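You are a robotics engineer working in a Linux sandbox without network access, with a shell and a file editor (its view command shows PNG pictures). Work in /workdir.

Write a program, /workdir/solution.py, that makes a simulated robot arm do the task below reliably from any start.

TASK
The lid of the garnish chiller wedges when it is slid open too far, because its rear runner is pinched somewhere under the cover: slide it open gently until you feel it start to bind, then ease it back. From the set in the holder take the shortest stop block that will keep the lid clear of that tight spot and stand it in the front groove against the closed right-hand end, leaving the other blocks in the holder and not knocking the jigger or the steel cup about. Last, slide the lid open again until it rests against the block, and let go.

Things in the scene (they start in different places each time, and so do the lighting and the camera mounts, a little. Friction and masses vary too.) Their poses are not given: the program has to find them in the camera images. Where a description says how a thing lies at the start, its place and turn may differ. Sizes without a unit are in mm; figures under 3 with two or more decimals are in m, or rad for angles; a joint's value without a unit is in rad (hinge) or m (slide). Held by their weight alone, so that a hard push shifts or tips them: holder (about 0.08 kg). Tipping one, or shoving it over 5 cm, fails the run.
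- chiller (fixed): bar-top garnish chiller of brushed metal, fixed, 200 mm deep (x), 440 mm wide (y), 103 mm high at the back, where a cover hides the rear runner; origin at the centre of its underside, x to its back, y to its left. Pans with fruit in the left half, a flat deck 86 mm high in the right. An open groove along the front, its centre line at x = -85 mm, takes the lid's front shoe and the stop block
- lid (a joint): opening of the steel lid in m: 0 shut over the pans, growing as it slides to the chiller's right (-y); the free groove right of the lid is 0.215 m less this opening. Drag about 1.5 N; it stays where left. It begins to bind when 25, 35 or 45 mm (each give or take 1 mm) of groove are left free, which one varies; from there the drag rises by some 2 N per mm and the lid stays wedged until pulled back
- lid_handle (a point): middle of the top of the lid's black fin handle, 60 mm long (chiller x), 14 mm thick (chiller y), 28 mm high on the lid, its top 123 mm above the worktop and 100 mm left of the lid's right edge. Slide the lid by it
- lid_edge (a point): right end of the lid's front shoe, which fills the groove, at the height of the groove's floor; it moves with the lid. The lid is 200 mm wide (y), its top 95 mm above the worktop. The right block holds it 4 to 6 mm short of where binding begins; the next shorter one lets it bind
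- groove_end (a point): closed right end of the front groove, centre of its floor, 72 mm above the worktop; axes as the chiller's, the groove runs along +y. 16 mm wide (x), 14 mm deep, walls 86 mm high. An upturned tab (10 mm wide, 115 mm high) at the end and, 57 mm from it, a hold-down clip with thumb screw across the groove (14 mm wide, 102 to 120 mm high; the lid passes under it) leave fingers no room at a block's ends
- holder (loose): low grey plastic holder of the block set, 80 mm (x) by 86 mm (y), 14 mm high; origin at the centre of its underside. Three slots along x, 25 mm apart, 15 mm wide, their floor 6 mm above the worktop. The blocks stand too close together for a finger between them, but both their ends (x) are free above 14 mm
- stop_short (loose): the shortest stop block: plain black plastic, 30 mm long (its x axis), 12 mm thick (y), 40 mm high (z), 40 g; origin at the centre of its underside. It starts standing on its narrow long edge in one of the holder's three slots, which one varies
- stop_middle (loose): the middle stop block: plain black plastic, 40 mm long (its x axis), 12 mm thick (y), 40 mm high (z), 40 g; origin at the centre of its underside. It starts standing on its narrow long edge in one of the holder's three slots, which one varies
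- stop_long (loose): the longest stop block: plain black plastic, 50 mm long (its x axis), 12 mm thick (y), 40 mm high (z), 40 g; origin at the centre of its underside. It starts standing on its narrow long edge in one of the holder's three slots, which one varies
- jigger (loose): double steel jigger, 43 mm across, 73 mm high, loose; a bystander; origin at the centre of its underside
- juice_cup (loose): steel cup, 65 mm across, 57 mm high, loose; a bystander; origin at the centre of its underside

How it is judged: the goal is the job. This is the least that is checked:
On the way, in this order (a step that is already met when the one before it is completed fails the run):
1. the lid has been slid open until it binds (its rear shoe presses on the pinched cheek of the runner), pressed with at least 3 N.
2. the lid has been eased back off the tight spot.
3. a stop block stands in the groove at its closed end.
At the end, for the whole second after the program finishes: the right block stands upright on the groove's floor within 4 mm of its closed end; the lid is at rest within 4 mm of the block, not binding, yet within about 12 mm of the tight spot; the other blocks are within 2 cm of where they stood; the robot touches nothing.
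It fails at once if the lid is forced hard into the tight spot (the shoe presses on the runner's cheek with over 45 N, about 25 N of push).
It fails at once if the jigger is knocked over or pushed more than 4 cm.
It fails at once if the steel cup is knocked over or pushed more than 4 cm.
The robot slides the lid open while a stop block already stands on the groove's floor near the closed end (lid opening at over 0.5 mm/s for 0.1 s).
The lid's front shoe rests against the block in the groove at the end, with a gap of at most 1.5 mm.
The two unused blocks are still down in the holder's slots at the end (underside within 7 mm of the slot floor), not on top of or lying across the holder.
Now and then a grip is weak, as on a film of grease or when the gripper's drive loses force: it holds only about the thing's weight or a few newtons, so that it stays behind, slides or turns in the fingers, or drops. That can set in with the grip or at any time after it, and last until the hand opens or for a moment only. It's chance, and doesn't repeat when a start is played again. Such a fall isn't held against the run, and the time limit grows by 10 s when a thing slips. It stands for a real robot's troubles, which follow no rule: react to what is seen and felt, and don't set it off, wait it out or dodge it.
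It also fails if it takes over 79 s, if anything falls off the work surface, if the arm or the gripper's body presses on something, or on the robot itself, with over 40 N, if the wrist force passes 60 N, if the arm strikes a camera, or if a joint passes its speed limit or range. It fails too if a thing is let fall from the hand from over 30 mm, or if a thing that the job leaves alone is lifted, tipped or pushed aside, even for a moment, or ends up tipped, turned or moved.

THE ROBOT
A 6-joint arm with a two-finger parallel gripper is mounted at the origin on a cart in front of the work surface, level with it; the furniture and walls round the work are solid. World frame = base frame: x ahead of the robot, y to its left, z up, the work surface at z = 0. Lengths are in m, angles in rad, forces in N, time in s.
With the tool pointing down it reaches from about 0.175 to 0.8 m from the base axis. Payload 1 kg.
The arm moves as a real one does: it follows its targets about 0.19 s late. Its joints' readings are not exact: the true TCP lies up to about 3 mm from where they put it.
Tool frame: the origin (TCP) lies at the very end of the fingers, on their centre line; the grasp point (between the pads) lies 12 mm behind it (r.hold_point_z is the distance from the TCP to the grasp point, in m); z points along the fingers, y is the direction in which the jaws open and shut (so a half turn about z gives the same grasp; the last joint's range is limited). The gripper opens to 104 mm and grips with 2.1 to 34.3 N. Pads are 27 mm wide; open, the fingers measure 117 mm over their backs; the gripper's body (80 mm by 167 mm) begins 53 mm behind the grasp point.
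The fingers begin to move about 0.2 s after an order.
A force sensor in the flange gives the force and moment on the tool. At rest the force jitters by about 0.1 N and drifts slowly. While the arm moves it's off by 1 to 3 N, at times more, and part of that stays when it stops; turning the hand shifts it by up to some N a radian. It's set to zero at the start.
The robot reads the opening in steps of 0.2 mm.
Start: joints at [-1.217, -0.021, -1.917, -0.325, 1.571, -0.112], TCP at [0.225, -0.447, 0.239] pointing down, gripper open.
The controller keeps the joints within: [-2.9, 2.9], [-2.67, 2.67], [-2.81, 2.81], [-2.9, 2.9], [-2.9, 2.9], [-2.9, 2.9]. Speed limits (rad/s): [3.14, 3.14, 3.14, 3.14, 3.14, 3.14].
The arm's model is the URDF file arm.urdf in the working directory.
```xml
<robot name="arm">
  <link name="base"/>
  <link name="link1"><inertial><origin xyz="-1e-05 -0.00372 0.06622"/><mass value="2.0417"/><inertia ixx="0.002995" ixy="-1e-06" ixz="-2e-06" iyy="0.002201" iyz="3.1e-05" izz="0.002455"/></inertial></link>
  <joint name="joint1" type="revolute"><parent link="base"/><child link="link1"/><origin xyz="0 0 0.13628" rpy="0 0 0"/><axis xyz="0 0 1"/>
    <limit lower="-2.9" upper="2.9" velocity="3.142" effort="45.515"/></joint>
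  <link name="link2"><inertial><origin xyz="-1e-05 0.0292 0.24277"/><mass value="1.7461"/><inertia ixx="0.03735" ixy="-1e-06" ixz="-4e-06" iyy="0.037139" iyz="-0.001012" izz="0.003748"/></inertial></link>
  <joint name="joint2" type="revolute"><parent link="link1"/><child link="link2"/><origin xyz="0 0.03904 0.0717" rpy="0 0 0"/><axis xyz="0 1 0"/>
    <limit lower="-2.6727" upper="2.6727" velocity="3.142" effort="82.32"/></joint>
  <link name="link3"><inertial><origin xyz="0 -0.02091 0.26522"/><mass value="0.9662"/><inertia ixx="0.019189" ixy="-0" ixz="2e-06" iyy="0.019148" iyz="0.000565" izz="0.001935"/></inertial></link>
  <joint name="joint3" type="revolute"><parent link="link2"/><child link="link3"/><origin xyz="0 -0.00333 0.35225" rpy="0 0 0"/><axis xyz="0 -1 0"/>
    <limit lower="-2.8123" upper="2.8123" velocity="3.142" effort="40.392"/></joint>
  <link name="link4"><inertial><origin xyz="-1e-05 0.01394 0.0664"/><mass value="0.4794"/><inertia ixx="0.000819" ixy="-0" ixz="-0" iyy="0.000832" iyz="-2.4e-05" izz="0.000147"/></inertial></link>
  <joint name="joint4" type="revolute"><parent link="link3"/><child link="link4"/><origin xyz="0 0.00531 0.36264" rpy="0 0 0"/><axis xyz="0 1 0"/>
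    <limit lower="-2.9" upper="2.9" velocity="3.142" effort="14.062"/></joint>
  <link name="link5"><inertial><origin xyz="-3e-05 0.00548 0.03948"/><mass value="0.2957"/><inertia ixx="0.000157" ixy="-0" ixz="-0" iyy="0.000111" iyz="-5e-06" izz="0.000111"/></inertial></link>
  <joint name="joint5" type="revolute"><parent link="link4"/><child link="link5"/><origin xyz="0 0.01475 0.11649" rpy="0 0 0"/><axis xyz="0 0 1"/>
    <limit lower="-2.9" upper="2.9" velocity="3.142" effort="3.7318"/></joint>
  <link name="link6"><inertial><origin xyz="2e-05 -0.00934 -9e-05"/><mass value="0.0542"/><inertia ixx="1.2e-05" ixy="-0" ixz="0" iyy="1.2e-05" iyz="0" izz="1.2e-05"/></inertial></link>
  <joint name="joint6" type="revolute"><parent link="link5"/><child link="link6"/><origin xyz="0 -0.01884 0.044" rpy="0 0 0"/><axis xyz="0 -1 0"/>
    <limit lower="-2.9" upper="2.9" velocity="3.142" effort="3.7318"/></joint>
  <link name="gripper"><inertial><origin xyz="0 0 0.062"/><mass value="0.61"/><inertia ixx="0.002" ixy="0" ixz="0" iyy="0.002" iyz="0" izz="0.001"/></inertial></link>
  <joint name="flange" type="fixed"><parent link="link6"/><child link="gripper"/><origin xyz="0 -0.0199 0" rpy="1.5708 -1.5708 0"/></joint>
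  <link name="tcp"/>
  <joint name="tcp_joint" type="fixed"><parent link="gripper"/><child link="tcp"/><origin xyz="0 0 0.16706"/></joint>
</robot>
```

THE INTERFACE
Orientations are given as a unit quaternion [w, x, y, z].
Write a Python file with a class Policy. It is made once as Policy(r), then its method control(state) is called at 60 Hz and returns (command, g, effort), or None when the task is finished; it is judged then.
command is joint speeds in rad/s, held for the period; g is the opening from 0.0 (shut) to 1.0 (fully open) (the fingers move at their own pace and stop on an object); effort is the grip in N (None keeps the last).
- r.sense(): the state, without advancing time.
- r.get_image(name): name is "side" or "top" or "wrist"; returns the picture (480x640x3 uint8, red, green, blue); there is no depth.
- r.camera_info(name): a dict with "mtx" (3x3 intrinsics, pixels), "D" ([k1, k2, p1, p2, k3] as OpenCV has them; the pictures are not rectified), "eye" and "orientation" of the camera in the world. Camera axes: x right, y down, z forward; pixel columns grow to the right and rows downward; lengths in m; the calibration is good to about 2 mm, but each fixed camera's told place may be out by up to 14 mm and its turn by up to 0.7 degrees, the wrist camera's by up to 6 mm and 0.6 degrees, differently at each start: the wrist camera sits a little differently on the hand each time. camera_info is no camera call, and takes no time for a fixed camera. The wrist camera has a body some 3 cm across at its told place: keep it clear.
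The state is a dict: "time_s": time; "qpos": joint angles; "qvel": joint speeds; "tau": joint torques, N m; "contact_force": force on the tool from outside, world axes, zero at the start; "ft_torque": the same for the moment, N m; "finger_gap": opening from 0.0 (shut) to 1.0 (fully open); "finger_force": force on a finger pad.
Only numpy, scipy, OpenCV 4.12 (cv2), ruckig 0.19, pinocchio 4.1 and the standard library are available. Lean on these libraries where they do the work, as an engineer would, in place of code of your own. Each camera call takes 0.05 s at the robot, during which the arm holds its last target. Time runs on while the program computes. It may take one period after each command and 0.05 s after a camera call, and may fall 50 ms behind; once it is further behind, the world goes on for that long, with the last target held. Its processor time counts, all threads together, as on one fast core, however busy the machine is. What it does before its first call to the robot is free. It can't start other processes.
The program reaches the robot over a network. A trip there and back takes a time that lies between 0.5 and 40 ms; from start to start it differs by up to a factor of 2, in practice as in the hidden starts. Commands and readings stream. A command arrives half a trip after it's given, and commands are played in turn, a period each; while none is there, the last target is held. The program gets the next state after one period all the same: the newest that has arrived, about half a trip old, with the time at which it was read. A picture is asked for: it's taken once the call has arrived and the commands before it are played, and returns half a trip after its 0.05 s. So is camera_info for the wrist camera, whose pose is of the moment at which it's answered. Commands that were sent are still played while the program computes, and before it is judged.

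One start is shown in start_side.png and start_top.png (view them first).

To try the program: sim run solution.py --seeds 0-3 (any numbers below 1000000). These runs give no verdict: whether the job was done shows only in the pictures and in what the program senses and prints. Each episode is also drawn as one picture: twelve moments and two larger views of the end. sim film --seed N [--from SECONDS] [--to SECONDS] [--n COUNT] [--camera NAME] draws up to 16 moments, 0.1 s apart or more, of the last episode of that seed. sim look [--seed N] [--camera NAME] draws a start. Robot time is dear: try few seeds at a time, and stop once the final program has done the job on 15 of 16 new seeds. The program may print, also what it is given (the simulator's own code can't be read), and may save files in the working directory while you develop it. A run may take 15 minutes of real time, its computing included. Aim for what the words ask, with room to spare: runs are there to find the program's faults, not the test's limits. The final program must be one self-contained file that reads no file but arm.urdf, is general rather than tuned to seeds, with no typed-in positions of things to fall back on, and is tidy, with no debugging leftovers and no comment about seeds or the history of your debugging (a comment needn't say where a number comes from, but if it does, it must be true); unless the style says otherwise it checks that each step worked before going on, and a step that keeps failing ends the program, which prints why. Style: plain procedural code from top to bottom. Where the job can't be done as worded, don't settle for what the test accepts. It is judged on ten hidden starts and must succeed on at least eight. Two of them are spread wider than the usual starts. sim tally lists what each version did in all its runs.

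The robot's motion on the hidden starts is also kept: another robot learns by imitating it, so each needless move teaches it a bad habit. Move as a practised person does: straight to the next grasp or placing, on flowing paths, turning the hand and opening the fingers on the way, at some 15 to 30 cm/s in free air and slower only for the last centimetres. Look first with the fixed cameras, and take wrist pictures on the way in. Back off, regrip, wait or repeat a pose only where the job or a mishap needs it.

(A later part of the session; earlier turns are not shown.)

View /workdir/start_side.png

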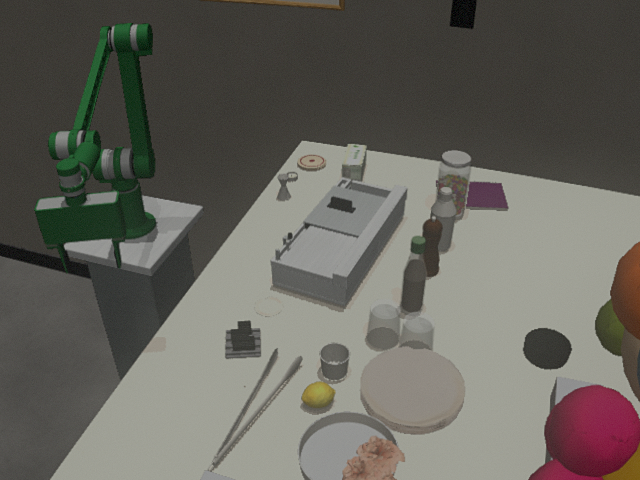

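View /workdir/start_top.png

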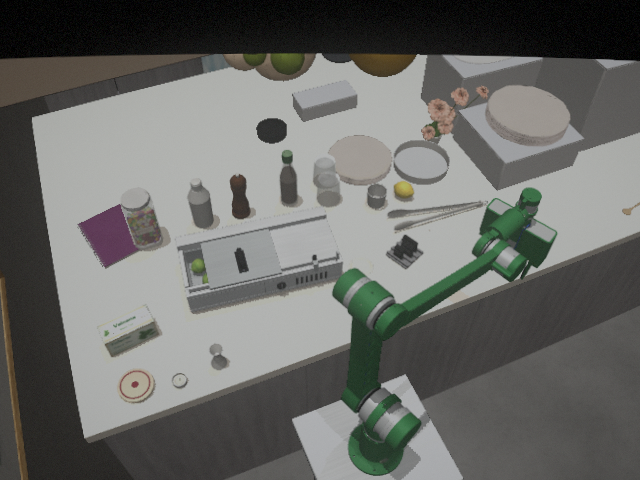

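```bash
cd /workdir; cat > solution.py <<'E'
"""Find where the chiller's lid binds, fit the right stop block, and open the lid against it.

The job is the generator job() at the end of the file: it yields one command per control period.
Things are found by fitting the edges of box models to the pictures, roughly with the side camera,
then exactly with the wrist camera on the way in. The top camera is often blocked and is not used.
Units are m, rad, s and N; only the box models are written in mm.
"""
import itertools
from collections import deque
from types import SimpleNamespace as Record

import cv2
import numpy as np
import pinocchio as pin
from ruckig import ControlInterface, InputParameter, OutputParameter, Ruckig, Synchronization
from scipy.spatial.transform import Rotation

cv2.setNumThreads(1)

MM = 0.001
DEG = np.pi / 180
QUARTER = np.pi / 2
DT = 1 / 60

# The chiller, in its own frame.
GROOVE_X = -85 * MM
GROOVE_END = -205 * MM
GROOVE_FLOOR = 72 * MM
DECK = 86 * MM
CLIP_GAP = 57 * MM          # open groove between its end and the clip
HANDLE_X = -30 * MM
HANDLE_TOP = 123 * MM
HANDLE_THICK = 14 * MM
HANDLE_TO_EDGE = 100 * MM
BIND_RATE = 2 / MM          # rise of the drag in the tight spot
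BIND_MARGIN = 5 * MM        # the right block is this much longer than the groove left at the bind

# The blocks and their holder.
LENGTHS = (30 * MM, 40 * MM, 50 * MM)
BLOCK_THICK = 12 * MM
BLOCK_HIGH = 40 * MM
SLOTS = (-25 * MM, 0.0, 25 * MM)
SLOT_FLOOR = 6 * MM

# Handling.
FULL_GAP = 104 * MM
GRIP_DEPTH = 19 * MM        # how far the fingertips reach down past a thing's top
HANDLE_GRIP = 10.0
BLOCK_GRIP = 15.0
CREEP = 0.012               # speed at which a contact is felt for
EASED_FREE = 70 * MM        # free groove while the block is being fitted
REGRIP_X = -25 * MM         # where on the deck the block is stood for the change of grip
TRIES = 5


class Mishap(Exception):
    """A step did not work."""


# ---------------------------------------------------------------- frames and kinematics

ARM = pin.buildModelFromUrdf("arm.urdf")
ARM_DATA = ARM.createData()
TCP = ARM.getFrameId("tcp")


def frame(x=0.0, y=0.0, z=0.0, yaw=0.0, pitch=0.0, roll=0.0):
    T = np.eye(4)
    T[:3, :3] = pin.rpy.rpyToMatrix(roll, pitch, yaw)
    T[:3, 3] = x, y, z
    return T


def apply(T, points):
    return np.asarray(points) @ T[:3, :3].T + T[:3, 3]


def local(T, points):
    return (np.asarray(points) - T[:3, 3]) @ T[:3, :3]


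def heading(T):
    return np.arctan2(T[1, 0], T[0, 0])


def nearest_turn(angle, near, period=np.pi):
    return angle + period * np.round((near - angle) / period)


def forward(q):
    pin.framesForwardKinematics(ARM, ARM_DATA, q)
    return ARM_DATA.oMf[TCP].homogeneous


def inverse(T, q, rounds=2):
    """Joint angles near q that put the tool at T."""
    for _ in range(rounds):
        error = pin.log6(pin.SE3(np.linalg.solve(forward(q), T))).vector
        J = pin.computeFrameJacobian(ARM, ARM_DATA, q, TCP)
        q = q + np.linalg.solve(J.T @ J + 1e-6 * np.eye(6), J.T @ error)
    return q


def tool_frame(pose):
    """A pose is (x, y, z, yaw, tilt); the tilt is about the jaws' axis, 0 pointing down."""
    return frame(*pose, np.pi)


# ---------------------------------------------------------------- models
# A shape has edge samples, rows of (point, tangent, face normal, other face normal), and boxes
# that hide what lies behind them. Of a dark shape only the outline is looked for.

def box_shape(boxes, spacing, dark=False):
    """Shape of a union of boxes, each (x0, x1, y0, y1, z0, z1) in mm."""
    boxes = np.array(boxes, float).reshape(-1, 3, 2)
    low, high = boxes[:, :, 0], boxes[:, :, 1]
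    axes = np.eye(3)
    rows = []
    for box, k, a, b in itertools.product(boxes, range(3), (0, 1), (0, 1)):
        i, j = (k + 1) % 3, (k + 2) % 3
        length = box[k, 1] - box[k, 0]
        count = max(2, int(length / spacing)) if length > 4.5 else 0
        for n in range(count):
            along = box[k, 0] + length * (n + 0.5) / count
            point = along * axes[k] + box[i, a] * axes[i] + box[j, b] * axes[j]
            rows.append([point, axes[k], (2 * a - 1) * axes[i], (2 * b - 1) * axes[j]])
    edges = np.array(rows)
    filled = 0
    for a, b in ((1, -1), (-1, 1), (1, 1)):
        beside = (edges[:, 0] + 0.1 * (a * edges[:, 2] + b * edges[:, 3]))[:, None]
        filled = filled + ((beside > low) & (beside < high)).all(2).any(1)
    edges = edges[(filled == 0) | ((filled == 2) & (not dark))]     # no seams between flush faces
    edges[:, 0] *= MM
    return Record(edges=edges, low=low * MM, high=high * MM, dark=dark)


def screw_shape(x, y, radius, bottom, top):
    """Shape of an upright black cylinder, sizes in mm."""
    shape = box_shape([(x - 4, x + 4, y - 4, y + 4, bottom, top - 1)], 9, dark=True)
    rows = []
    for angle, (z, up) in itertools.product(np.arange(0, 360, 20) * DEG, ((bottom, -1), (top, 1))):
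        out = np.array([np.cos(angle), np.sin(angle), 0])
        rows.append([((x, y, z) + radius * out) * MM, (-out[1], out[0], 0), out, (0, 0, up)])
    shape.edges = np.array(rows)
    return shape


def pads_shape():
    """Outline of the open fingers' pads as the wrist camera sees it, in the tool frame."""
    shape = box_shape([(-12.8, 12, 52, 55, -41.3, -0.7), (-12.8, 12, -55, -52, -41.3, -0.7)],
                      2.5, dark=True)
    shape.edges = shape.edges[shape.edges[:, 0] @ (0.8, 0, 1) > -36 * MM]   # the rest is hidden
    return shape


CHILLER = box_shape([(-100, 100, -220, 220, 0, 72),             # base
                     (-100, -93, -220, 220, 72, 86),            # groove's front wall
                     (-77, 100, -220, 220, 72, 86),             # deck
                     (-93, -77, -220, -205.3, 72, 86),          # groove's end
                     (67.3, 100, -220, 220, 86, 103),           # cover
                     (-89.8, -80.2, -210.7, -205.5, 86, 115),   # tab
                     (-102.8, -77, -148, -134.3, 102, 106),     # clip
                     (-102.8, -100, -148, -134.3, 70, 102)], 8)
SCREW = screw_shape(-85, -141, 5.7, 108.9, 120)
LID = box_shape([(-96, 90, -100, 100, 92, 95)], 8)
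HANDLE = box_shape([(-68, 8, -12.9, 12.9, 95, 97.4), (-59.5, -0.5, -7, 7, 97.4, 119.5)], 4, True)
HOLDER = box_shape([(-39.7, 39.7, -42.6, 42.6, 0, 6)]
                   + [(-39.7, 39.7, y0, y1, 6, 14) for y0, y1 in
                      ((-37.8, -32.5), (-17.5, -7.5), (7.5, 17.5), (32.5, 37.8))], 8)
# Blocks are about their centres, and a little undersize for their rounded edges.
BLOCKS = {length: box_shape([(0.4 - length / MM / 2, length / MM / 2 - 0.4, -5.5, 5.5, -19.6, 19.6)],
                            3, dark=True) for length in LENGTHS}
PADS = pads_shape()


def lid_frame(chiller, free):
    """The lid's frame when that much groove is free; its y = 0 runs through the handle."""
    return chiller @ frame(y=GROOVE_END + free + HANDLE_TO_EDGE)


def chiller_scene(chiller, free):
    lid = lid_frame(chiller, free)
    return [(CHILLER, chiller), (SCREW, chiller), (LID, lid), (HANDLE, lid)]


def slot_frame(holder, slot, offset=0.0):
    """Frame of a block standing in a slot."""
    return holder @ frame(offset, slot, SLOT_FLOOR + BLOCK_HIGH / 2)


# ---------------------------------------------------------------- pictures

def camera_frame(info):
    T = np.eye(4)
    T[:3, :3] = Rotation.from_quat(info["orientation"], scalar_first=True).as_matrix()
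    T[:3, 3] = info["eye"]
    return T


def make_lens(info):
    K = info["mtx"]
    maps = cv2.initUndistortRectifyMap(K, info["D"], None, K, (640, 480), cv2.CV_16SC2)
    return Record(maps=maps, focal=K[0, 0], centre=K[:2, 2])


def make_view(picture, lens, T):
    """A rectified picture with its camera's frame; clear marks the pixels that may be used."""
    image = cv2.remap(picture, *lens.maps, cv2.INTER_LINEAR).astype(np.float32)
    clear = np.zeros((480, 640), np.uint8)
    clear[5:-5, 5:-5] = 1
    return Record(image=cv2.GaussianBlur(image, (5, 5), 0.7), lens=lens, T=T, clear=clear)


def side_view(bot):
    info = bot.robot.camera_info("side")
    return make_view(bot.robot.get_image("side"), make_lens(info), camera_frame(info))


def wrist_view(bot):
    """A wrist picture, posed for the moment at which it was taken, with the hand masked out."""
    before = bot.robot.sense()
    picture = bot.robot.get_image("wrist")
    late = max(0.0, bot.robot.sense()["time_s"] - 0.052 - before["time_s"])
    tool = forward(before["qpos"] + late * before["qvel"])
    view = make_view(picture, bot.lens, tool @ bot.mount)
    view.tool = tool
    view.clear[450:] = 0
    finger = np.array([(x, y, z) for x in (-15, 15)
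                       for y, z in ((-1, 1.5), (8, 1.5), (-1, -60), (20, -60))]) * MM
    carriage = np.array([(x, y, -58) for x in (-15, 16) for y in (0, 70)]) * MM
    for part, side in itertools.product((finger, carriage), (-1, 1)):
        corners = (part + (0, before["finger_gap"] * FULL_GAP / 2, 0)) * (1, side, 1)
        outline = cv2.convexHull(project(view, apply(tool, corners)).astype(np.int32))
        cv2.fillConvexPoly(view.clear, outline, 0)
    return view


def project(view, points):
    p = local(view.T, points)
    return p[..., :2] / p[..., 2:] * view.lens.focal + view.lens.centre


def back_project(view, pixel, height):
    ray = view.T[:3, :3] @ np.append((pixel - view.lens.centre) / view.lens.focal, 1)
    return view.T[:3, 3] + ray * (height - view.T[2, 3]) / ray[2]


def pixel_index(u, v):
    return np.clip(v + 0.5, 0, 479).astype(int), np.clip(u + 0.5, 0, 639).astype(int)


def dark_spots(view, size, count):
    """Pixels at the middle of dark patches about size pixels across, the most marked first."""
    grey = np.log(cv2.pyrDown(view.image).mean(2) + 10)
    depth = cv2.GaussianBlur(grey, (0, 0), size / 3) - cv2.GaussianBlur(grey, (0, 0), size / 8)
    peak = (depth == cv2.dilate(depth, np.ones((7, 7)))) & (depth > 0.05) & (view.clear[::2, ::2] > 0)
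    v, u = np.nonzero(peak)
    return 2.0 * np.c_[u, v][np.argsort(-depth[v, u])[:count]]


# ---------------------------------------------------------------- searching and fitting

def edge_field(view, blur):
    """Per pixel, the way to the brighter side and the doubled angle of any edge, blurred."""
    image = np.log(view.image + 10)
    gx = cv2.Sobel(image, cv2.CV_32F, 1, 0, scale=1 / 8)
    gy = cv2.Sobel(image, cv2.CV_32F, 0, 1, scale=1 / 8)
    mean = np.full((1, 3), 1 / 3, np.float32)
    x, y, xx, yy, xy = (cv2.transform(a, mean) for a in (gx, gy, gx * gx, gy * gy, gx * gy))
    strong, faint = view.clear / np.sqrt(xx + yy + 0.12 ** 2), view.clear / (xx + yy + 0.03 ** 2)
    field = cv2.merge([x * strong, y * strong, (xx - yy) * faint, 2 * xy * faint])
    return cv2.GaussianBlur(field, (0, 0), blur)


def spread(T, xs=(0,), ys=(0,), yaws=(0,)):
    """All the frames got by shifting and turning T in its own xy plane."""
    x, y, yaw = (a.ravel() for a in np.meshgrid(xs, ys, yaws))
    moves = np.tile(np.eye(4), (len(x), 1, 1))
    moves[:, 0, 0] = moves[:, 1, 1] = np.cos(yaw)
    moves[:, 1, 0], moves[:, 0, 1] = np.sin(yaw), -np.sin(yaw)
    moves[:, 0, 3], moves[:, 1, 3] = x, y
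    return T @ moves


def steps(reach, step):
    return np.arange(-round(reach / step), round(reach / step) + 1) * step


def match(view, field, shape, frames, every=1):
    """For each of the frames, how much edge the picture shows along the shape's edges."""
    point, tangent, a, b = shape.edges[::every].astype(np.float32).transpose(1, 2, 0)
    in_camera = (np.linalg.inv(view.T) @ frames).astype(np.float32)
    R, t = in_camera[:, :3, :3], in_camera[:, :3, 3:]
    eye = -(R * t).sum(1)
    faces_a, faces_b = eye @ a > (point * a).sum(0), eye @ b > (point * b).sum(0)
    p, d = R @ point + t, R @ tangent
    u, v = p[:, 0] / p[:, 2], p[:, 1] / p[:, 2]
    nx, ny = d[:, 1] - v * d[:, 2], u * d[:, 2] - d[:, 0]
    norm = np.sqrt(nx * nx + ny * ny) + 1e-6
    nx, ny = nx / norm, ny / norm
    lens = view.lens
    g = field[pixel_index(u * lens.focal + lens.centre[0], v * lens.focal + lens.centre[1])]
    if shape.dark:
        o = R @ (a + b)
        outward = np.sign(nx * (o[:, 0] - u * o[:, 2]) + ny * (o[:, 1] - v * o[:, 2]))
        return (norm * outward * (g[..., 0] * nx + g[..., 1] * ny) * (faces_a != faces_b)).sum(1)
    return (norm * (g[..., 2] * (nx * nx - ny * ny) + g[..., 3] * 2 * nx * ny) * (faces_a | faces_b)).sum(1)


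def visible_edges(view, scene):
    """For each shape of a scene, the edge samples that the camera can see."""
    eye = view.T[:3, 3]
    result = []
    for shape, T in scene:
        edges = shape.edges
        to_eye = local(T, eye) - edges[:, 0]
        a, b = (edges[:, 2] * to_eye).sum(1) > 0, (edges[:, 3] * to_eye).sum(1) > 0
        in_view = view.clear[pixel_index(*project(view, apply(T, edges[:, 0])).T)] > 0
        edges = edges[(a != b if shape.dark else a | b) & in_view]
        points = apply(T, edges[:, 0] + 0.3 * MM * (edges[:, 2] + edges[:, 3]))
        seen = np.ones(len(edges), bool)
        for other, U in scene:
            start = local(U, eye)
            ray = (local(U, points) - start + 1e-12)[:, None]
            t0, t1 = (other.low - start) / ray, (other.high - start) / ray
            enter, leave = np.minimum(t0, t1).max(2), np.maximum(t0, t1).min(2)
            limit = np.inf if shape.dark and other.dark else 0.995      # black on black shows nothing
            seen &= ~((enter < leave) & (leave > 0) & (enter < limit)).any(1)
        result.append(edges[seen])
    return result


def find_edges(view, pixels, normals, dark, reach):
    """Offset along each normal to the likeliest edge within reach pixels, and its strength."""
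    s = np.arange(-reach - 2, reach + 3)
    grid = (pixels[:, None] + s[:, None] * normals[:, None]).astype(np.float32)
    profile = cv2.remap(view.image, grid, None, cv2.INTER_LINEAR, borderMode=cv2.BORDER_REPLICATE)
    slope = profile[:, 2:] - profile[:, :-2]
    slope = np.where(dark[:, None], slope.mean(2), np.sqrt((slope ** 2).mean(2)))
    left, mid, right = slope[:, :-2], slope[:, 1:-1], slope[:, 2:]
    contrast = mid / (profile[:, 2:-2].mean(2) + 10) / np.where(dark, 0.3, 0.12)[:, None]
    strength = np.where((mid >= left) & (mid > right), np.clip(contrast, 0, 1), 0)
    best = (strength * np.exp(-0.7 * (s[2:-2] / reach) ** 2)).argmax(1)
    left, mid, right, strength = (a[np.arange(len(best)), best] for a in (left, mid, right, strength))
    offset = s[2:-2][best] + 0.5 * (left - right) / np.minimum(left - 2 * mid + right, -1e-6)
    found = strength > 0.25
    return offset * found, strength * found


def fit(view, scene_of, sigmas, reaches):
    """Fit the corrections x of scene_of(x), each expected within its sigma, to the picture.

    Returns x and, per shape, the share of its visible edge that the picture bears out.
    """
    sigmas = np.array(sigmas)
    x = np.zeros(len(sigmas))

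    def pixels_of(x, shift=lambda edges: 0):
        return project(view, np.concatenate([apply(T, edges[:, 0] + shift(edges))
                                             for (_, T), edges in zip(scene_of(x), seen)]))

    for n, reach in enumerate(reaches):
        if n % 2 == 0:
            scene = scene_of(x)
            seen = visible_edges(view, scene)
            owner = np.repeat(np.arange(len(scene)), [len(edges) for edges in seen])
            if len(owner) < 8:
                return x, np.zeros(len(scene))
            dark = np.array([shape.dark for shape, _ in scene])[owner]
        pixels = pixels_of(x)
        normals = (pixels_of(x, lambda e: MM * e[:, 1]) - pixels)[:, ::-1] * (1, -1)
        outward = ((pixels_of(x, lambda e: MM * (e[:, 2] + e[:, 3])) - pixels) * normals).sum(1)
        normals *= (np.where(outward < 0, -1, 1) / (np.linalg.norm(normals, axis=1) + 1e-9))[:, None]
        offset, strength = find_edges(view, pixels, normals, dark, reach)
        J = np.array([((pixels_of(x + 0.01 * change) - pixels) * normals).sum(1) / 0.01
                      for change in np.diag(sigmas)]).T
        move = np.zeros(len(x))
        for scale in reach * np.array([0.6, 0.4, 0.25, 0.2]):
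            weight = strength * np.where(dark, 1, 0.4) / (1 + ((offset - J @ move) / scale) ** 2)
            Jw = J.T * weight / (2 * scale) ** 2
            move = np.linalg.solve(Jw @ J + np.eye(len(x)), Jw @ offset - x / sigmas)
        x = x + move * sigmas
    good = (strength > 0) & (np.abs(offset - J @ move) < 1.5)
    return x, np.bincount(owner, good, len(scene)) / np.maximum(np.bincount(owner, None, len(scene)), 4)


# ---------------------------------------------------------------- finding things

def calibrate_wrist_camera(bot):
    """Correct the camera's told place on the hand by where it sees the open fingers' pads."""
    info = bot.robot.camera_info("wrist")
    bot.lens = make_lens(info)
    told = np.linalg.solve(forward(bot.robot.sense()["qpos"]), camera_frame(info))
    view = make_view(bot.robot.get_image("wrist"), bot.lens, told)
    shifts = spread(np.eye(4), steps(9 * MM, MM), steps(9 * MM, MM))
    rough = shifts[match(view, edge_field(view, 3), PADS, shifts).argmax()]

    def hand(x):
        return rough @ told @ frame(*x) @ np.linalg.inv(told)

    x, support = fit(view, lambda x: [(PADS, hand(x))], [4 * MM] * 3 + [0.4 * DEG] * 3, (12, 8, 4, 3, 3))
    if support[0] < 0.5:
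        raise Mishap("the wrist camera does not see the fingers where it should")
    bot.mount = np.linalg.solve(hand(x), told)


def survey(bot):
    """Place the chiller, its lid and the holder roughly, with the side camera."""
    view = side_view(bot)
    field = edge_field(view, 1.2)
    spots = dark_spots(view, 20, 60)

    def places(height):
        points = [back_project(view, spot, height) for spot in spots]
        return [p for p in points if p[0] > 0.2 and np.hypot(*p[:2]) < 0.85][:14]

    best = -np.inf
    near = steps(6 * MM, 6 * MM)
    frees = np.arange(60, 220, 4) * MM
    for x, y, _ in places(HANDLE_TOP - 16 * MM):
        lids = spread(frame(x, y), near, near, steps(48 * DEG, 3 * DEG)) @ frame(-HANDLE_X)
        scores = match(view, field, HANDLE, lids, 2) + match(view, field, LID, lids, 3)
        lid = lids[scores.argmax()]
        lids = spread(lid, yaws=steps(6 * DEG, 1.5 * DEG))
        chillers = np.concatenate([lids @ np.linalg.inv(lid_frame(np.eye(4), free)) for free in frees])
        scores = scores.max() + match(view, field, CHILLER, chillers, 7)
        if scores.max() > best:
            best = scores.max()
            bot.chiller, bot.free = chillers[scores.argmax()], frees[scores.argmax() // len(lids)]
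    if best == -np.inf or not fit_chiller(bot, view, 10 * MM, 3 * DEG, 10 * MM, (4, 3, 2, 2)):
        raise Mishap("the side camera does not find the chiller")

    best = -np.inf
    for x, y, _ in places(SLOT_FLOOR + BLOCK_HIGH / 2):
        if (np.abs(local(bot.chiller, (x, y, 0))[:2]) < (0.11, 0.23)).all():
            continue
        holders = spread(frame(x, y), steps(10 * MM, 5 * MM), steps(15 * MM, 5 * MM), steps(84 * DEG, 6 * DEG))
        scores = match(view, field, HOLDER, holders, 3)
        for slot in SLOTS:
            scores += match(view, field, BLOCKS[LENGTHS[1]], holders @ slot_frame(np.eye(4), slot), 4)
        if scores.max() > best:
            best, bot.holder = scores.max(), holders[scores.argmax()]
    if best == -np.inf:
        raise Mishap("the side camera does not find the holder")


def fit_chiller(bot, view, slack, turn, lid_slack, reaches, others=()):
    """Refine the chiller's frame and the free groove; others are shapes that may hide a part."""
    def scene_of(x):
        return chiller_scene(bot.chiller @ frame(*x[:4]), bot.free + x[4]) + list(others)

    x, support = fit(view, scene_of, (slack, slack, min(slack, 2 * MM), turn, lid_slack), reaches)
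    if support[0] < 0.25 or max(support[1], support[3]) < 0.5:
        return False
    bot.chiller, bot.free = bot.chiller @ frame(*x[:4]), bot.free + x[4]
    return True


def search_chiller(bot, view):
    """Find the chiller in a wrist picture, allowing for the side camera's errors."""
    field = edge_field(view, 4)
    chillers = spread(bot.chiller, steps(48 * MM, 6 * MM), steps(66 * MM, 6 * MM))
    lids = chillers @ lid_frame(np.eye(4), bot.free)
    scores = (match(view, field, HANDLE, lids) + match(view, field, LID, lids, 2)
              + match(view, field, CHILLER, chillers, 5))
    before, bot.chiller = bot.chiller, chillers[scores.argmax()]
    if not fit_chiller(bot, view, 5 * MM, 2 * DEG, 6 * MM, (12, 8, 5, 3, 3)):
        bot.chiller = before
        return False
    bot.holder[:2, 3] += bot.chiller[:2, 3] - before[:2, 3]     # the side camera errs alike for both
    return True


def search_holder(bot, view):
    """Find the holder in a wrist picture, allowing for the side camera's errors."""
    field = edge_field(view, 3)
    for reach, step, turn, turn_step in ((30 * MM, 5 * MM, 12 * DEG, 12 * DEG),
                                         (12 * MM, 3 * MM, 9 * DEG, 3 * DEG)):
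        holders = spread(bot.holder, steps(reach, step), steps(reach, step), steps(turn, turn_step))
        scores = match(view, field, HOLDER, holders, 3)
        for slot in SLOTS:
            scores += match(view, field, BLOCKS[LENGTHS[1]], holders @ slot_frame(np.eye(4), slot), 5)
        bot.holder = holders[scores.argmax()]


def fit_holder(bot, view):
    """Refine the holder's frame and tell its blocks apart; returns their frames by length."""
    def placed(x):
        return bot.holder @ frame(*x[:4])

    field = edge_field(view, 1.5)
    offsets = steps(8 * MM, MM)
    scores = {(slot, length): match(view, field, BLOCKS[length],
                                    spread(slot_frame(bot.holder, slot), offsets, steps(2 * MM, MM)))
              .reshape(-1, len(offsets)).max(0) for slot in SLOTS for length in LENGTHS}
    slots = max(itertools.permutations(SLOTS),
                key=lambda order: sum(scores[pair].max() for pair in zip(order, LENGTHS)))
    shifts = [offsets[scores[pair].argmax()] for pair in zip(slots, LENGTHS)]

    def scene_of(x):
        return [(HOLDER, placed(x))] + [
            (BLOCKS[length], slot_frame(placed(x), slot + x[7 + n], shift + x[4 + n]))
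            for n, (length, slot, shift) in enumerate(zip(LENGTHS, slots, shifts))]

    x, support = fit(view, scene_of, [3 * MM, 3 * MM, 2 * MM, 3 * DEG] + [3 * MM] * 3 + [0.3 * MM] * 3,
                     (7, 5, 3, 3))
    if support[0] < 0.25 or support[1:].min() < 0.6:
        return None
    blocks = {length: T for length, (_, T) in zip(LENGTHS, scene_of(x)[1:])}
    bot.holder = placed(x)
    return blocks


def fit_standing_block(bot, view, block, slack):
    """The block's frame if it stands upright near the given one, else None."""
    scenery = chiller_scene(bot.chiller, bot.free)
    shape = BLOCKS[bot.length]
    x, support = fit(view, lambda x: [(shape, block @ frame(*x))] + scenery,
                     (slack, slack, MM, 3 * DEG), (10, 6, 3, 3))
    return block @ frame(*x) if support[0] > 0.6 else None


# ---------------------------------------------------------------- moving

def start_motion(bot):
    """Take up the arm's present pose as the start of the planned path."""
    bot.q = bot.robot.sense()["qpos"].copy()
    tool = forward(bot.q)
    bot.planner, bot.plan, bot.planned = Ruckig(5, DT), InputParameter(5), OutputParameter(5)
    bot.plan.current_position = bot.plan.target_position = [*tool[:3, 3], heading(tool), 0.0]
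    bot.plan.max_velocity = [0.23, 0.25, 0.22, 2.0, 1.2]
    bot.plan.max_acceleration = [0.8, 0.8, 1.0, 6.0, 3.0]
    bot.plan.max_jerk = [5.0, 5.0, 8.0, 40.0, 20.0]
    bot.plan.per_dof_synchronization = [Synchronization.No if axis == 2 else Synchronization.Phase
                                        for axis in range(5)]


def planned_pose(bot):
    return np.array(bot.plan.current_position)


def tcp(bot):
    return forward(bot.state["qpos"])[:3, 3]


def gap(bot):
    return bot.state["finger_gap"] * FULL_GAP


def force(bot, samples=3):
    return np.mean(list(bot.forces)[-samples:], axis=0)


def aim(bot, pose):
    bot.plan.control_interface = ControlInterface.Position
    bot.plan.target_position = list(pose)
    bot.plan.target_velocity = [0.0] * 5


def step(bot):
    """One control period along the planned path."""
    bot.planner.update(bot.plan, bot.planned)
    bot.planned.pass_to_input(bot.plan)
    q = inverse(tool_frame(planned_pose(bot)), bot.q)
    if (np.abs(q) > ARM.upperPositionLimit - 0.02).any():
        raise Mishap("the move leaves the joints' range")
    speeds = (q - bot.q) / DT
    speeds /= max(1.0, np.abs(speeds).max() / 2.7)
    bot.q = bot.q + speeds * DT
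    yield speeds, bot.opening / FULL_GAP, bot.effort
    bot.forces.append(bot.state["contact_force"])
    if bot.held and gap(bot) < bot.held - 4 * MM:
        bot.held = None
        raise Mishap("the fingers lost their hold")


def until(bot, done, what, seconds=5.0):
    deadline = bot.state["time_s"] + seconds
    while not done():
        if bot.state["time_s"] > deadline:
            raise Mishap("gave up waiting for " + what)
        yield from step(bot)


def distance(bot, pose):
    """How far the fingers still are from a pose; a turn counts as the arc of a 50 mm radius."""
    error = pin.log6(pin.SE3(np.linalg.solve(forward(bot.state["qpos"]), tool_frame(pose))))
    return np.linalg.norm(error.linear) + 50 * MM * np.linalg.norm(error.angular)


def move(bot, pose, within=1.5 * MM):
    aim(bot, pose)
    yield from until(bot, lambda: distance(bot, pose) < within, "the arm to arrive")


def rise(bot, clear, top):
    """Head straight up for top; returns, still rising, on passing clear."""
    pose = planned_pose(bot)
    pose[2] = max(top, pose[2])
    aim(bot, pose)
    yield from until(bot, lambda: planned_pose(bot)[2] >= clear, "the arm to rise")


def swoop(bot, pose, hover, top, done):
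    """Fly to pose, at height top while far off, and below hover only when right over it."""
    def steer():
        error = planned_pose(bot) - pose
        away = np.hypot(*error[:2]) + 40 * MM * np.hypot(*error[3:])
        height = pose[2] if away < 4 * MM else min(top, hover + 0.7 * away)
        aim(bot, [*pose[:2], height, *pose[3:]])
        return done()

    yield from until(bot, steer, "the arm to arrive", 8.0)


def push(bot, direction, ahead, beyond, firmness, speed):
    """Move straight, slowing to a creep by the distance ahead, until the resistance rises.

    Returns the TCP's place when it had risen by firmness, or None if it didn't within beyond.
    """
    origin = planned_pose(bot)
    trail = []
    bot.plan.control_interface = ControlInterface.Velocity
    while True:
        done = (planned_pose(bot) - origin)[:3] @ direction
        pace = np.clip(3.5 * (ahead - done), CREEP, speed)
        bot.plan.target_velocity = [*(pace * direction), 0.0, 0.0]
        yield from step(bot)
        trail.append(-force(bot) @ direction)
        reached = (tcp(bot) - origin[:3]) @ direction
        if len(trail) > 6 and trail[-1] - np.median(trail[-45:-5]) > firmness and reached > ahead - 8 * MM:
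            aim(bot, [*(origin[:3] + reached * direction), *origin[3:]])
            return tcp(bot)
        if reached > ahead + beyond:
            aim(bot, [*(origin[:3] + reached * direction), *origin[3:]])
            return None


def grip(bot, width, effort):
    """Close the fingers and check that they stop on something of that width."""
    bot.opening, bot.effort = 0.0, effort
    gaps = deque([gap(bot)], maxlen=4)
    started = gaps[0]

    def stopped():
        gaps.append(gap(bot))
        return gaps[-1] < started - MM and np.ptp(gaps) < 0.3 * MM

    yield from until(bot, stopped, "the fingers to close", 2.0)
    if abs(gap(bot) - width) > 2.5 * MM:
        raise Mishap(f"the fingers closed to {gap(bot) / MM:.1f} mm, not {width / MM:.0f} mm")
    bot.held = width


def release(bot, opening):
    wide = min(opening - MM, gap(bot) + 4 * MM)
    bot.held, bot.opening = None, opening
    yield from until(bot, lambda: gap(bot) > wide, "the fingers to open", 2.0)


# ---------------------------------------------------------------- the lid

def handle_pose(bot):
    point = apply(lid_frame(bot.chiller, bot.free), (HANDLE_X, 0, HANDLE_TOP - GRIP_DEPTH))
    return np.array([*point, heading(bot.chiller), 0.0])


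def free_at(bot, point):
    """The free groove when the middle of the handle is at that point."""
    return local(bot.chiller, point)[1] - HANDLE_TO_EDGE - GROOVE_END


def sight_chiller(bot):
    """Fly in over the deck toward the handle, and find the chiller with the wrist camera."""
    bot.opening = 60 * MM
    for away in (0.10, 0.05, 0.01):
        pose = handle_pose(bot)
        pose[2] = 0.22
        yield from swoop(bot, pose, 0.22, 0.24, lambda: np.hypot(*(tcp(bot) - pose[:3])[:2]) < away)
        if search_chiller(bot, wrist_view(bot)):
            return
    raise Mishap("the wrist camera does not find the chiller")


def take_handle(bot, top):
    bot.opening = 44 * MM
    hover = HANDLE_TOP + 20 * MM
    pose = handle_pose(bot)
    yield from swoop(bot, pose, hover, top, lambda: distance(bot, pose) < 55 * MM)
    fit_chiller(bot, wrist_view(bot), 2 * MM, 0.2 * DEG, 0.3 * MM, (6, 4, 3))
    pose = handle_pose(bot)
    yield from swoop(bot, pose, hover, top, lambda: distance(bot, pose) < 5 * MM)
    yield from grip(bot, HANDLE_THICK, HANDLE_GRIP)


def slide_open(bot, expected, beyond, firmness):
    """Slide the held lid open, gently from the expected free groove on, until it resists."""
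    ahead = free_at(bot, planned_pose(bot)[:3]) - expected
    point = yield from push(bot, -bot.chiller[:3, 1], ahead, beyond, firmness, 0.15)
    bot.free = free_at(bot, tcp(bot))
    return point is not None


def feel_for_bind(bot):
    """Open the lid until it binds, ease it back, and choose the block."""
    firmness = 4.0
    first, last = max(LENGTHS) - BIND_MARGIN, min(LENGTHS) - BIND_MARGIN
    bound = yield from slide_open(bot, first + 2 * MM, first - last + 10 * MM, firmness)
    onset = bot.free + firmness / BIND_RATE
    bot.free = EASED_FREE
    yield from move(bot, handle_pose(bot), 4 * MM)
    length = min(LENGTHS, key=lambda length: abs(length - BIND_MARGIN - onset))
    if not bound or abs(length - BIND_MARGIN - onset) > 3.5 * MM:
        raise Mishap("no bind was felt where one can be")
    print(f"the lid binds with {onset / MM:.1f} mm of groove free: taking the {length / MM:.0f} mm block")
    bot.length = length


def rest_lid_on_block(bot):
    stopped = yield from slide_open(bot, bot.length + 2 * MM, 6 * MM, 3.0)
    if not stopped or abs(bot.free - bot.length) > 3 * MM:
        raise Mishap(f"the lid did not stop on the block: {bot.free / MM:.1f} mm of groove free")
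    print(f"the lid rests on the block with {bot.free / MM:.1f} mm of groove free")


# ---------------------------------------------------------------- the block

def block_pose(block, yaw):
    """The hand's pose for holding a standing block from above."""
    return np.array([*(block[:3, 3] + (0, 0, BLOCK_HIGH / 2 - GRIP_DEPTH)), yaw, 0.0])


def take_from_holder(bot):
    """Take the chosen block by its ends, the camera on the side away from the chiller."""
    def over(block):
        return block_pose(block, nearest_turn(heading(block) - QUARTER, heading(bot.chiller) - QUARTER))

    top = HANDLE_TOP + 40 * MM
    yield from rise(bot, HANDLE_TOP + 4 * MM, top)
    bot.opening = FULL_GAP
    blocks = None
    for within in (60 * MM, 25 * MM, 5 * MM):
        pose = over(bot.holder)
        pose[2] = HANDLE_TOP + 10 * MM
        yield from swoop(bot, pose, pose[2], top, lambda: distance(bot, pose) < within)
        view = wrist_view(bot)
        search_holder(bot, view)
        blocks = fit_holder(bot, view)
        if blocks:
            break
    else:
        raise Mishap("the wrist camera does not find the blocks in the holder")
    bot.opening = bot.length + 24 * MM
    hover = SLOT_FLOOR + BLOCK_HIGH + 25 * MM
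    pose = over(blocks[bot.length])
    yield from swoop(bot, pose, hover, top, lambda: distance(bot, pose) < 65 * MM)
    blocks = fit_holder(bot, wrist_view(bot)) or blocks
    pose = over(blocks[bot.length])
    yield from swoop(bot, pose, hover, top, lambda: distance(bot, pose) < 3 * MM)
    yield from grip(bot, bot.length, BLOCK_GRIP)


def groove_frame(bot, x, y, floor):
    """Frame of a block standing along the groove's direction, y from the groove's end."""
    return bot.chiller @ frame(x, GROOVE_END + y, floor + BLOCK_HIGH / 2, QUARTER)


def stand_on_deck(bot):
    """Carry the block, held by its ends, to the deck and stand it there beside the groove."""
    block = groove_frame(bot, REGRIP_X, CLIP_GAP / 2, DECK)
    pose = block_pose(block, heading(bot.chiller))
    top = pose[2] + 55 * MM
    yield from rise(bot, top - 25 * MM, top)
    pose[2] += 10 * MM
    yield from swoop(bot, pose, pose[2] + 5 * MM, top, lambda: np.abs(planned_pose(bot) - pose).max() < 2 * MM)
    ahead = planned_pose(bot)[2] - pose[2] + 10 * MM
    if (yield from push(bot, np.array([0, 0, -1.0]), ahead - 2 * MM, 7 * MM, 2.0, 0.06)) is None:
        raise Mishap("the block did not touch the deck")
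    yield from release(bot, 74 * MM)
    return block


def put_in_groove(bot, block):
    """Take the standing block by its faces and stand it in the groove against the end."""
    pose = block_pose(block, nearest_turn(heading(block), heading(bot.chiller) - QUARTER))
    yield from move(bot, pose, 4 * MM)
    view = wrist_view(bot)
    block = fit_standing_block(bot, view, block, 3 * MM)
    if block is None:
        raise Mishap("the block does not stand where it was put")
    fit_chiller(bot, view, 2 * MM, 0.3 * DEG, 2 * MM, (6, 4, 3), [(BLOCKS[bot.length], block)])
    yield from move(bot, block_pose(block, nearest_turn(heading(block), pose[3])), 3 * MM)
    yield from grip(bot, BLOCK_THICK, BLOCK_GRIP)

    def over_groove():
        return block_pose(groove_frame(bot, GROOVE_X, CLIP_GAP / 2, DECK + 7 * MM),
                          heading(bot.chiller) - QUARTER)

    yield from rise(bot, over_groove()[2] - 5 * MM, over_groove()[2])
    yield from move(bot, over_groove(), 1.5 * MM)
    ahead = DECK + 7 * MM - GROOVE_FLOOR
    if (yield from push(bot, np.array([0, 0, -1.0]), ahead - 2 * MM, 7 * MM, 2.0, 0.06)) is None:
        raise Mishap("the block did not touch the groove's floor")
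    aim(bot, np.array(bot.plan.target_position) + (0, 0, 0.5 * MM, 0, 0))
    yield from until(bot, lambda: abs(bot.plan.current_velocity[2]) < 1e-4, "the arm to stop")
    ahead = (CLIP_GAP - bot.length) / 2
    if (yield from push(bot, -bot.chiller[:3, 1], ahead - 2 * MM, 6 * MM, 2.0, 0.06)) is None:
        raise Mishap("the block did not touch the groove's end")
    yield from release(bot, 44 * MM)


# ---------------------------------------------------------------- the job

def job(bot):
    try:
        calibrate_wrist_camera(bot)
        survey(bot)
        start_motion(bot)
        yield from sight_chiller(bot)
        yield from take_handle(bot, 0.22)
        yield from feel_for_bind(bot)
        yield from release(bot, 44 * MM)
        yield from take_from_holder(bot)
        block = yield from stand_on_deck(bot)
        yield from put_in_groove(bot, block)
        yield from rise(bot, HANDLE_TOP + 2 * MM, HANDLE_TOP + 30 * MM)
        yield from take_handle(bot, HANDLE_TOP + 30 * MM)
        yield from rest_lid_on_block(bot)
        yield from release(bot, 44 * MM)
        yield from move(bot, planned_pose(bot) + (0, 0, 50 * MM, 0, 0), 3 * MM)
        print("done")
    except Mishap as why:
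        print("stopping:", why)


class Policy:
    def __init__(self, r):
        self.bot = Record(robot=r, opening=FULL_GAP, effort=BLOCK_GRIP, held=None,
                          forces=deque(maxlen=30))
        self.job = job(self.bot)

    def control(self, state):
        self.bot.state = state
        return next(self.job, None)
E
cat > dev/rec.py <<'E'
# development wrapper: runs solution.py, records states, pictures and fits
import sys,time,pickle,os,inspect,numpy as np
sys.path.insert(0,'/workdir');sys.dont_write_bytecode=True
import solution as S
REC=dict(log=[],pics=[],fits=[],ev=[])
class Proxy:
    def __init__(s,r):s.r=r
    def sense(s):return s.r.sense()
    def camera_info(s,n):
        c=s.r.camera_info(n);REC[n]=c;return c
    def get_image(s,n):
        a=s.r.sense();im=s.r.get_image(n);REC['pics'].append((n,im,a,s.r.sense()));return im
fit0=S.fit
def fit(view,scene_of,sig,reaches):
    t=time.process_time();x,sup=fit0(view,scene_of,sig,reaches)
    REC['fits'].append(dict(pic=len(REC['pics'])-1,T=view.T,clear=view.clear,scene=scene_of(x),x=x,sup=sup,who=sys._getframe(1).f_code.co_name,ms=1000*(time.process_time()-t)))
    return x,sup
S.fit=fit
def where(g):
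    n=[]
    while g is not None and hasattr(g,'gi_code'): n.append(g.gi_code.co_name);g=g.gi_yieldfrom
    return '/'.join(x for x in n[1:] if x not in('step','until','attempt'))
class Policy(S.Policy):
    def __init__(s,r):
        for k in('log','pics','fits','ev'):REC[k]=[]
        super().__init__(Proxy(r))
    def hook(s,st,c):return c
    def control(s,st):
        t=time.process_time()
        try:c=super().control(st)
        except Exception:
            import traceback;traceback.print_exc(file=sys.stdout);c=None
        b=s.bot
        if c is not None:
            REC['log'].append(dict(st=st,ref=S.planned_pose(b),q=b.q,g=c[1],w=where(s.job),ms=1000*(time.process_time()-t)));c=s.hook(st,c)
        else:
            REC['bot']={k:v for k,v in vars(b).items() if k in('chiller','free','holder','mount','length')}
            name='r_%d'%int(abs(REC['side']['eye'][0]*1e6));print('rec',name)
            pickle.dump(REC,open('/workdir/dev/d/%s.pkl'%name,'wb'))
        return c
E
cat > dev/off.py <<'E'
import sys,pickle,time,glob;sys.path.insert(0,'.');sys.dont_write_bytecode=True
import numpy as np,cv2,solution as S
np.set_printoptions(precision=2,suppress=True,linewidth=200)
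def draw(im,lens,T,scene,clear=None,k=1.0):
    v=S.make_view(im,lens,T)
    if clear is not None:v.clear=clear
    a=(255*(v.image[:,:,::-1]/255.)**.6*1.1).clip(0,255).astype(np.uint8);a[v.clear==0,0]=120
    a=cv2.resize(a,None,fx=k,fy=k,interpolation=2)
    for (sh,U),e in zip(scene,S.visible_edges(v,scene)):
        for p in (S.project(v,S.apply(U,e[:,0]))+.5)*k-.5: cv2.circle(a,tuple((p*16).astype(int)),14,(0,255,255) if sh.dark else (0,0,255),-1,cv2.LINE_AA,4)
    return a
def sheet(ims,name,n=3):
    ims=list(ims)
    while len(ims)%n:ims.append(ims[0]*0)
    cv2.imwrite(name,np.vstack([np.hstack(ims[i:i+n]) for i in range(0,len(ims),n)]))
class Fake:
    def __init__(s,side,sinfo,wrist=None,winfo=None,st=None):s.im=dict(side=side,wrist=wrist);s.i=dict(side=sinfo,wrist=winfo);s.st=st
    def get_image(s,n):return s.im[n]
    def camera_info(s,n):return s.i[n]
    def sense(s):return s.st
if __name__=='__main__':
    ims=[]
    for s in (0,1):
        D=pickle.load(open(f'dev/d/p1_{s}.pkl','rb'));p=D['pics'][0]
        b=S.Record(robot=Fake(*D['side'],p['im'],p['c0'],p['st'][1]));t=time.process_time();S.calibrate_wrist_camera(b);print(time.process_time()-t)
        M0=np.linalg.solve(S.forward(p['st'][1]['qpos']),S.camera_frame(p['c0']));d=np.linalg.solve(M0,b.mount)
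        x=pickle.load(open('dev/G3.pkl','rb'))[1][s];Mt=M0@S.frame(*x[:3]*1e-3,*np.radians(x[3:6]))
        print(d[:3,3]*1000,np.degrees(S.pin.rpy.matrixToRpy(d[:3,:3]))[::-1],x[:6],'err at tip',[S.apply(b.mount@np.linalg.inv(Mt),(0,0,z))*1000 for z in(0,.05)])
    side=D['side'][1]
    for s in range(12):
        im=cv2.imread(f'dev/looks/side_{s}.png')[:,:,::-1].copy()
        b=S.Record(robot=Fake(im,side));t=time.process_time()
        try:S.survey(b)
        except S.Mishap as e:print(s,e);continue
        print(s,round(time.process_time()-t,2),b.chiller[:3,3]*1000,np.degrees(S.heading(b.chiller)),b.free*1000,b.holder[:2,3]*1000,np.degrees(S.heading(b.holder)))
        ims.append(draw(im,S.make_lens(side),S.camera_frame(side),S.chiller_scene(b.chiller,b.free)+[(S.HOLDER,b.holder)]+[(S.BLOCKS[.04],S.slot_frame(b.holder,y)) for y in S.SLOTS],k=2)[280:780,340:920])
    sheet(ims,'dev/z.png')
E
export OMP_NUM_THREADS=1 OPENBLAS_NUM_THREADS=1; python3 dev/off.py
```

View /workdir/dev/z.png

```text
0.08869447500000005
[-1.76 -2.04  1.19] [0.33 0.33 0.07] [-2.14 -1.89  1.12  0.32  0.46  0.16] err at tip [array([-0.12, -0.  ,  0.02]), array([-0.21, -0.11, 50.02])]
0.06103924599999999
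[ 4.86 -0.75  0.65] [0.2  0.06 0.1 ] [ 4.6  -0.86  0.54  0.2   0.14  0.14] err at tip [array([-0.24,  0.03,  0.04]), array([-0.28, -0.04, 50.04])]
0 0.35 [663.66 -73.57  -0.72] -10.355906855113869 149.68025934021827 [ 431.05 -301.66] -12.0
1 0.34 [622.28  58.8    0.37] 9.952697684538323 173.66545412366676 [ 526.48 -306.98] 6.000000000000001
2 0.38 [631.61 -29.59   0.65] -7.922071218530298 176.03718809330854 [ 473.78 -339.48] -12.0
3 0.33 [582.33  88.19   0.34] 1.91452499448908 174.86917575075174 [ 566.56 -324.83] 30.000000000000004
4 0.33 [605.91 -32.34  -0.14] -10.546971259403758 144.69813478996684 [ 441.85 -355.79] 6.000000000000001
5 0.38 [652.09   4.02  -1.54] -4.893646061461175 176.1366991537422 [ 424.44 -476.92] -12.0
6 0.35 [561.58  95.55  -1.53] -2.393081168549116 113.1795243237468 [ 411.65 -356.31] 18.0
7 0.39 [648.55  78.96  -0.55] -7.326592995687593 152.941964855797 [ 472.45 -288.08] -18.0
8 0.37 [577.52  48.05   0.1 ] 7.734578855261183 134.51546493384583 [ 466.17 -348.85] 18.0
9 0.35 [661.83   3.59  -0.99] 6.721147749713967 218.7133745588182 [ 609.84 -306.13] -6.000000000000001
10 0.38 [649.69  -4.27   0.56] -10.675238091295101 144.90502913550696 [ 503.76 -355.52] -30.000000000000004
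11 0.38 [657.58 -63.47  -0.51] -11.650020874845278 207.06408971860932 [ 478.45 -384.93] 18.0
```

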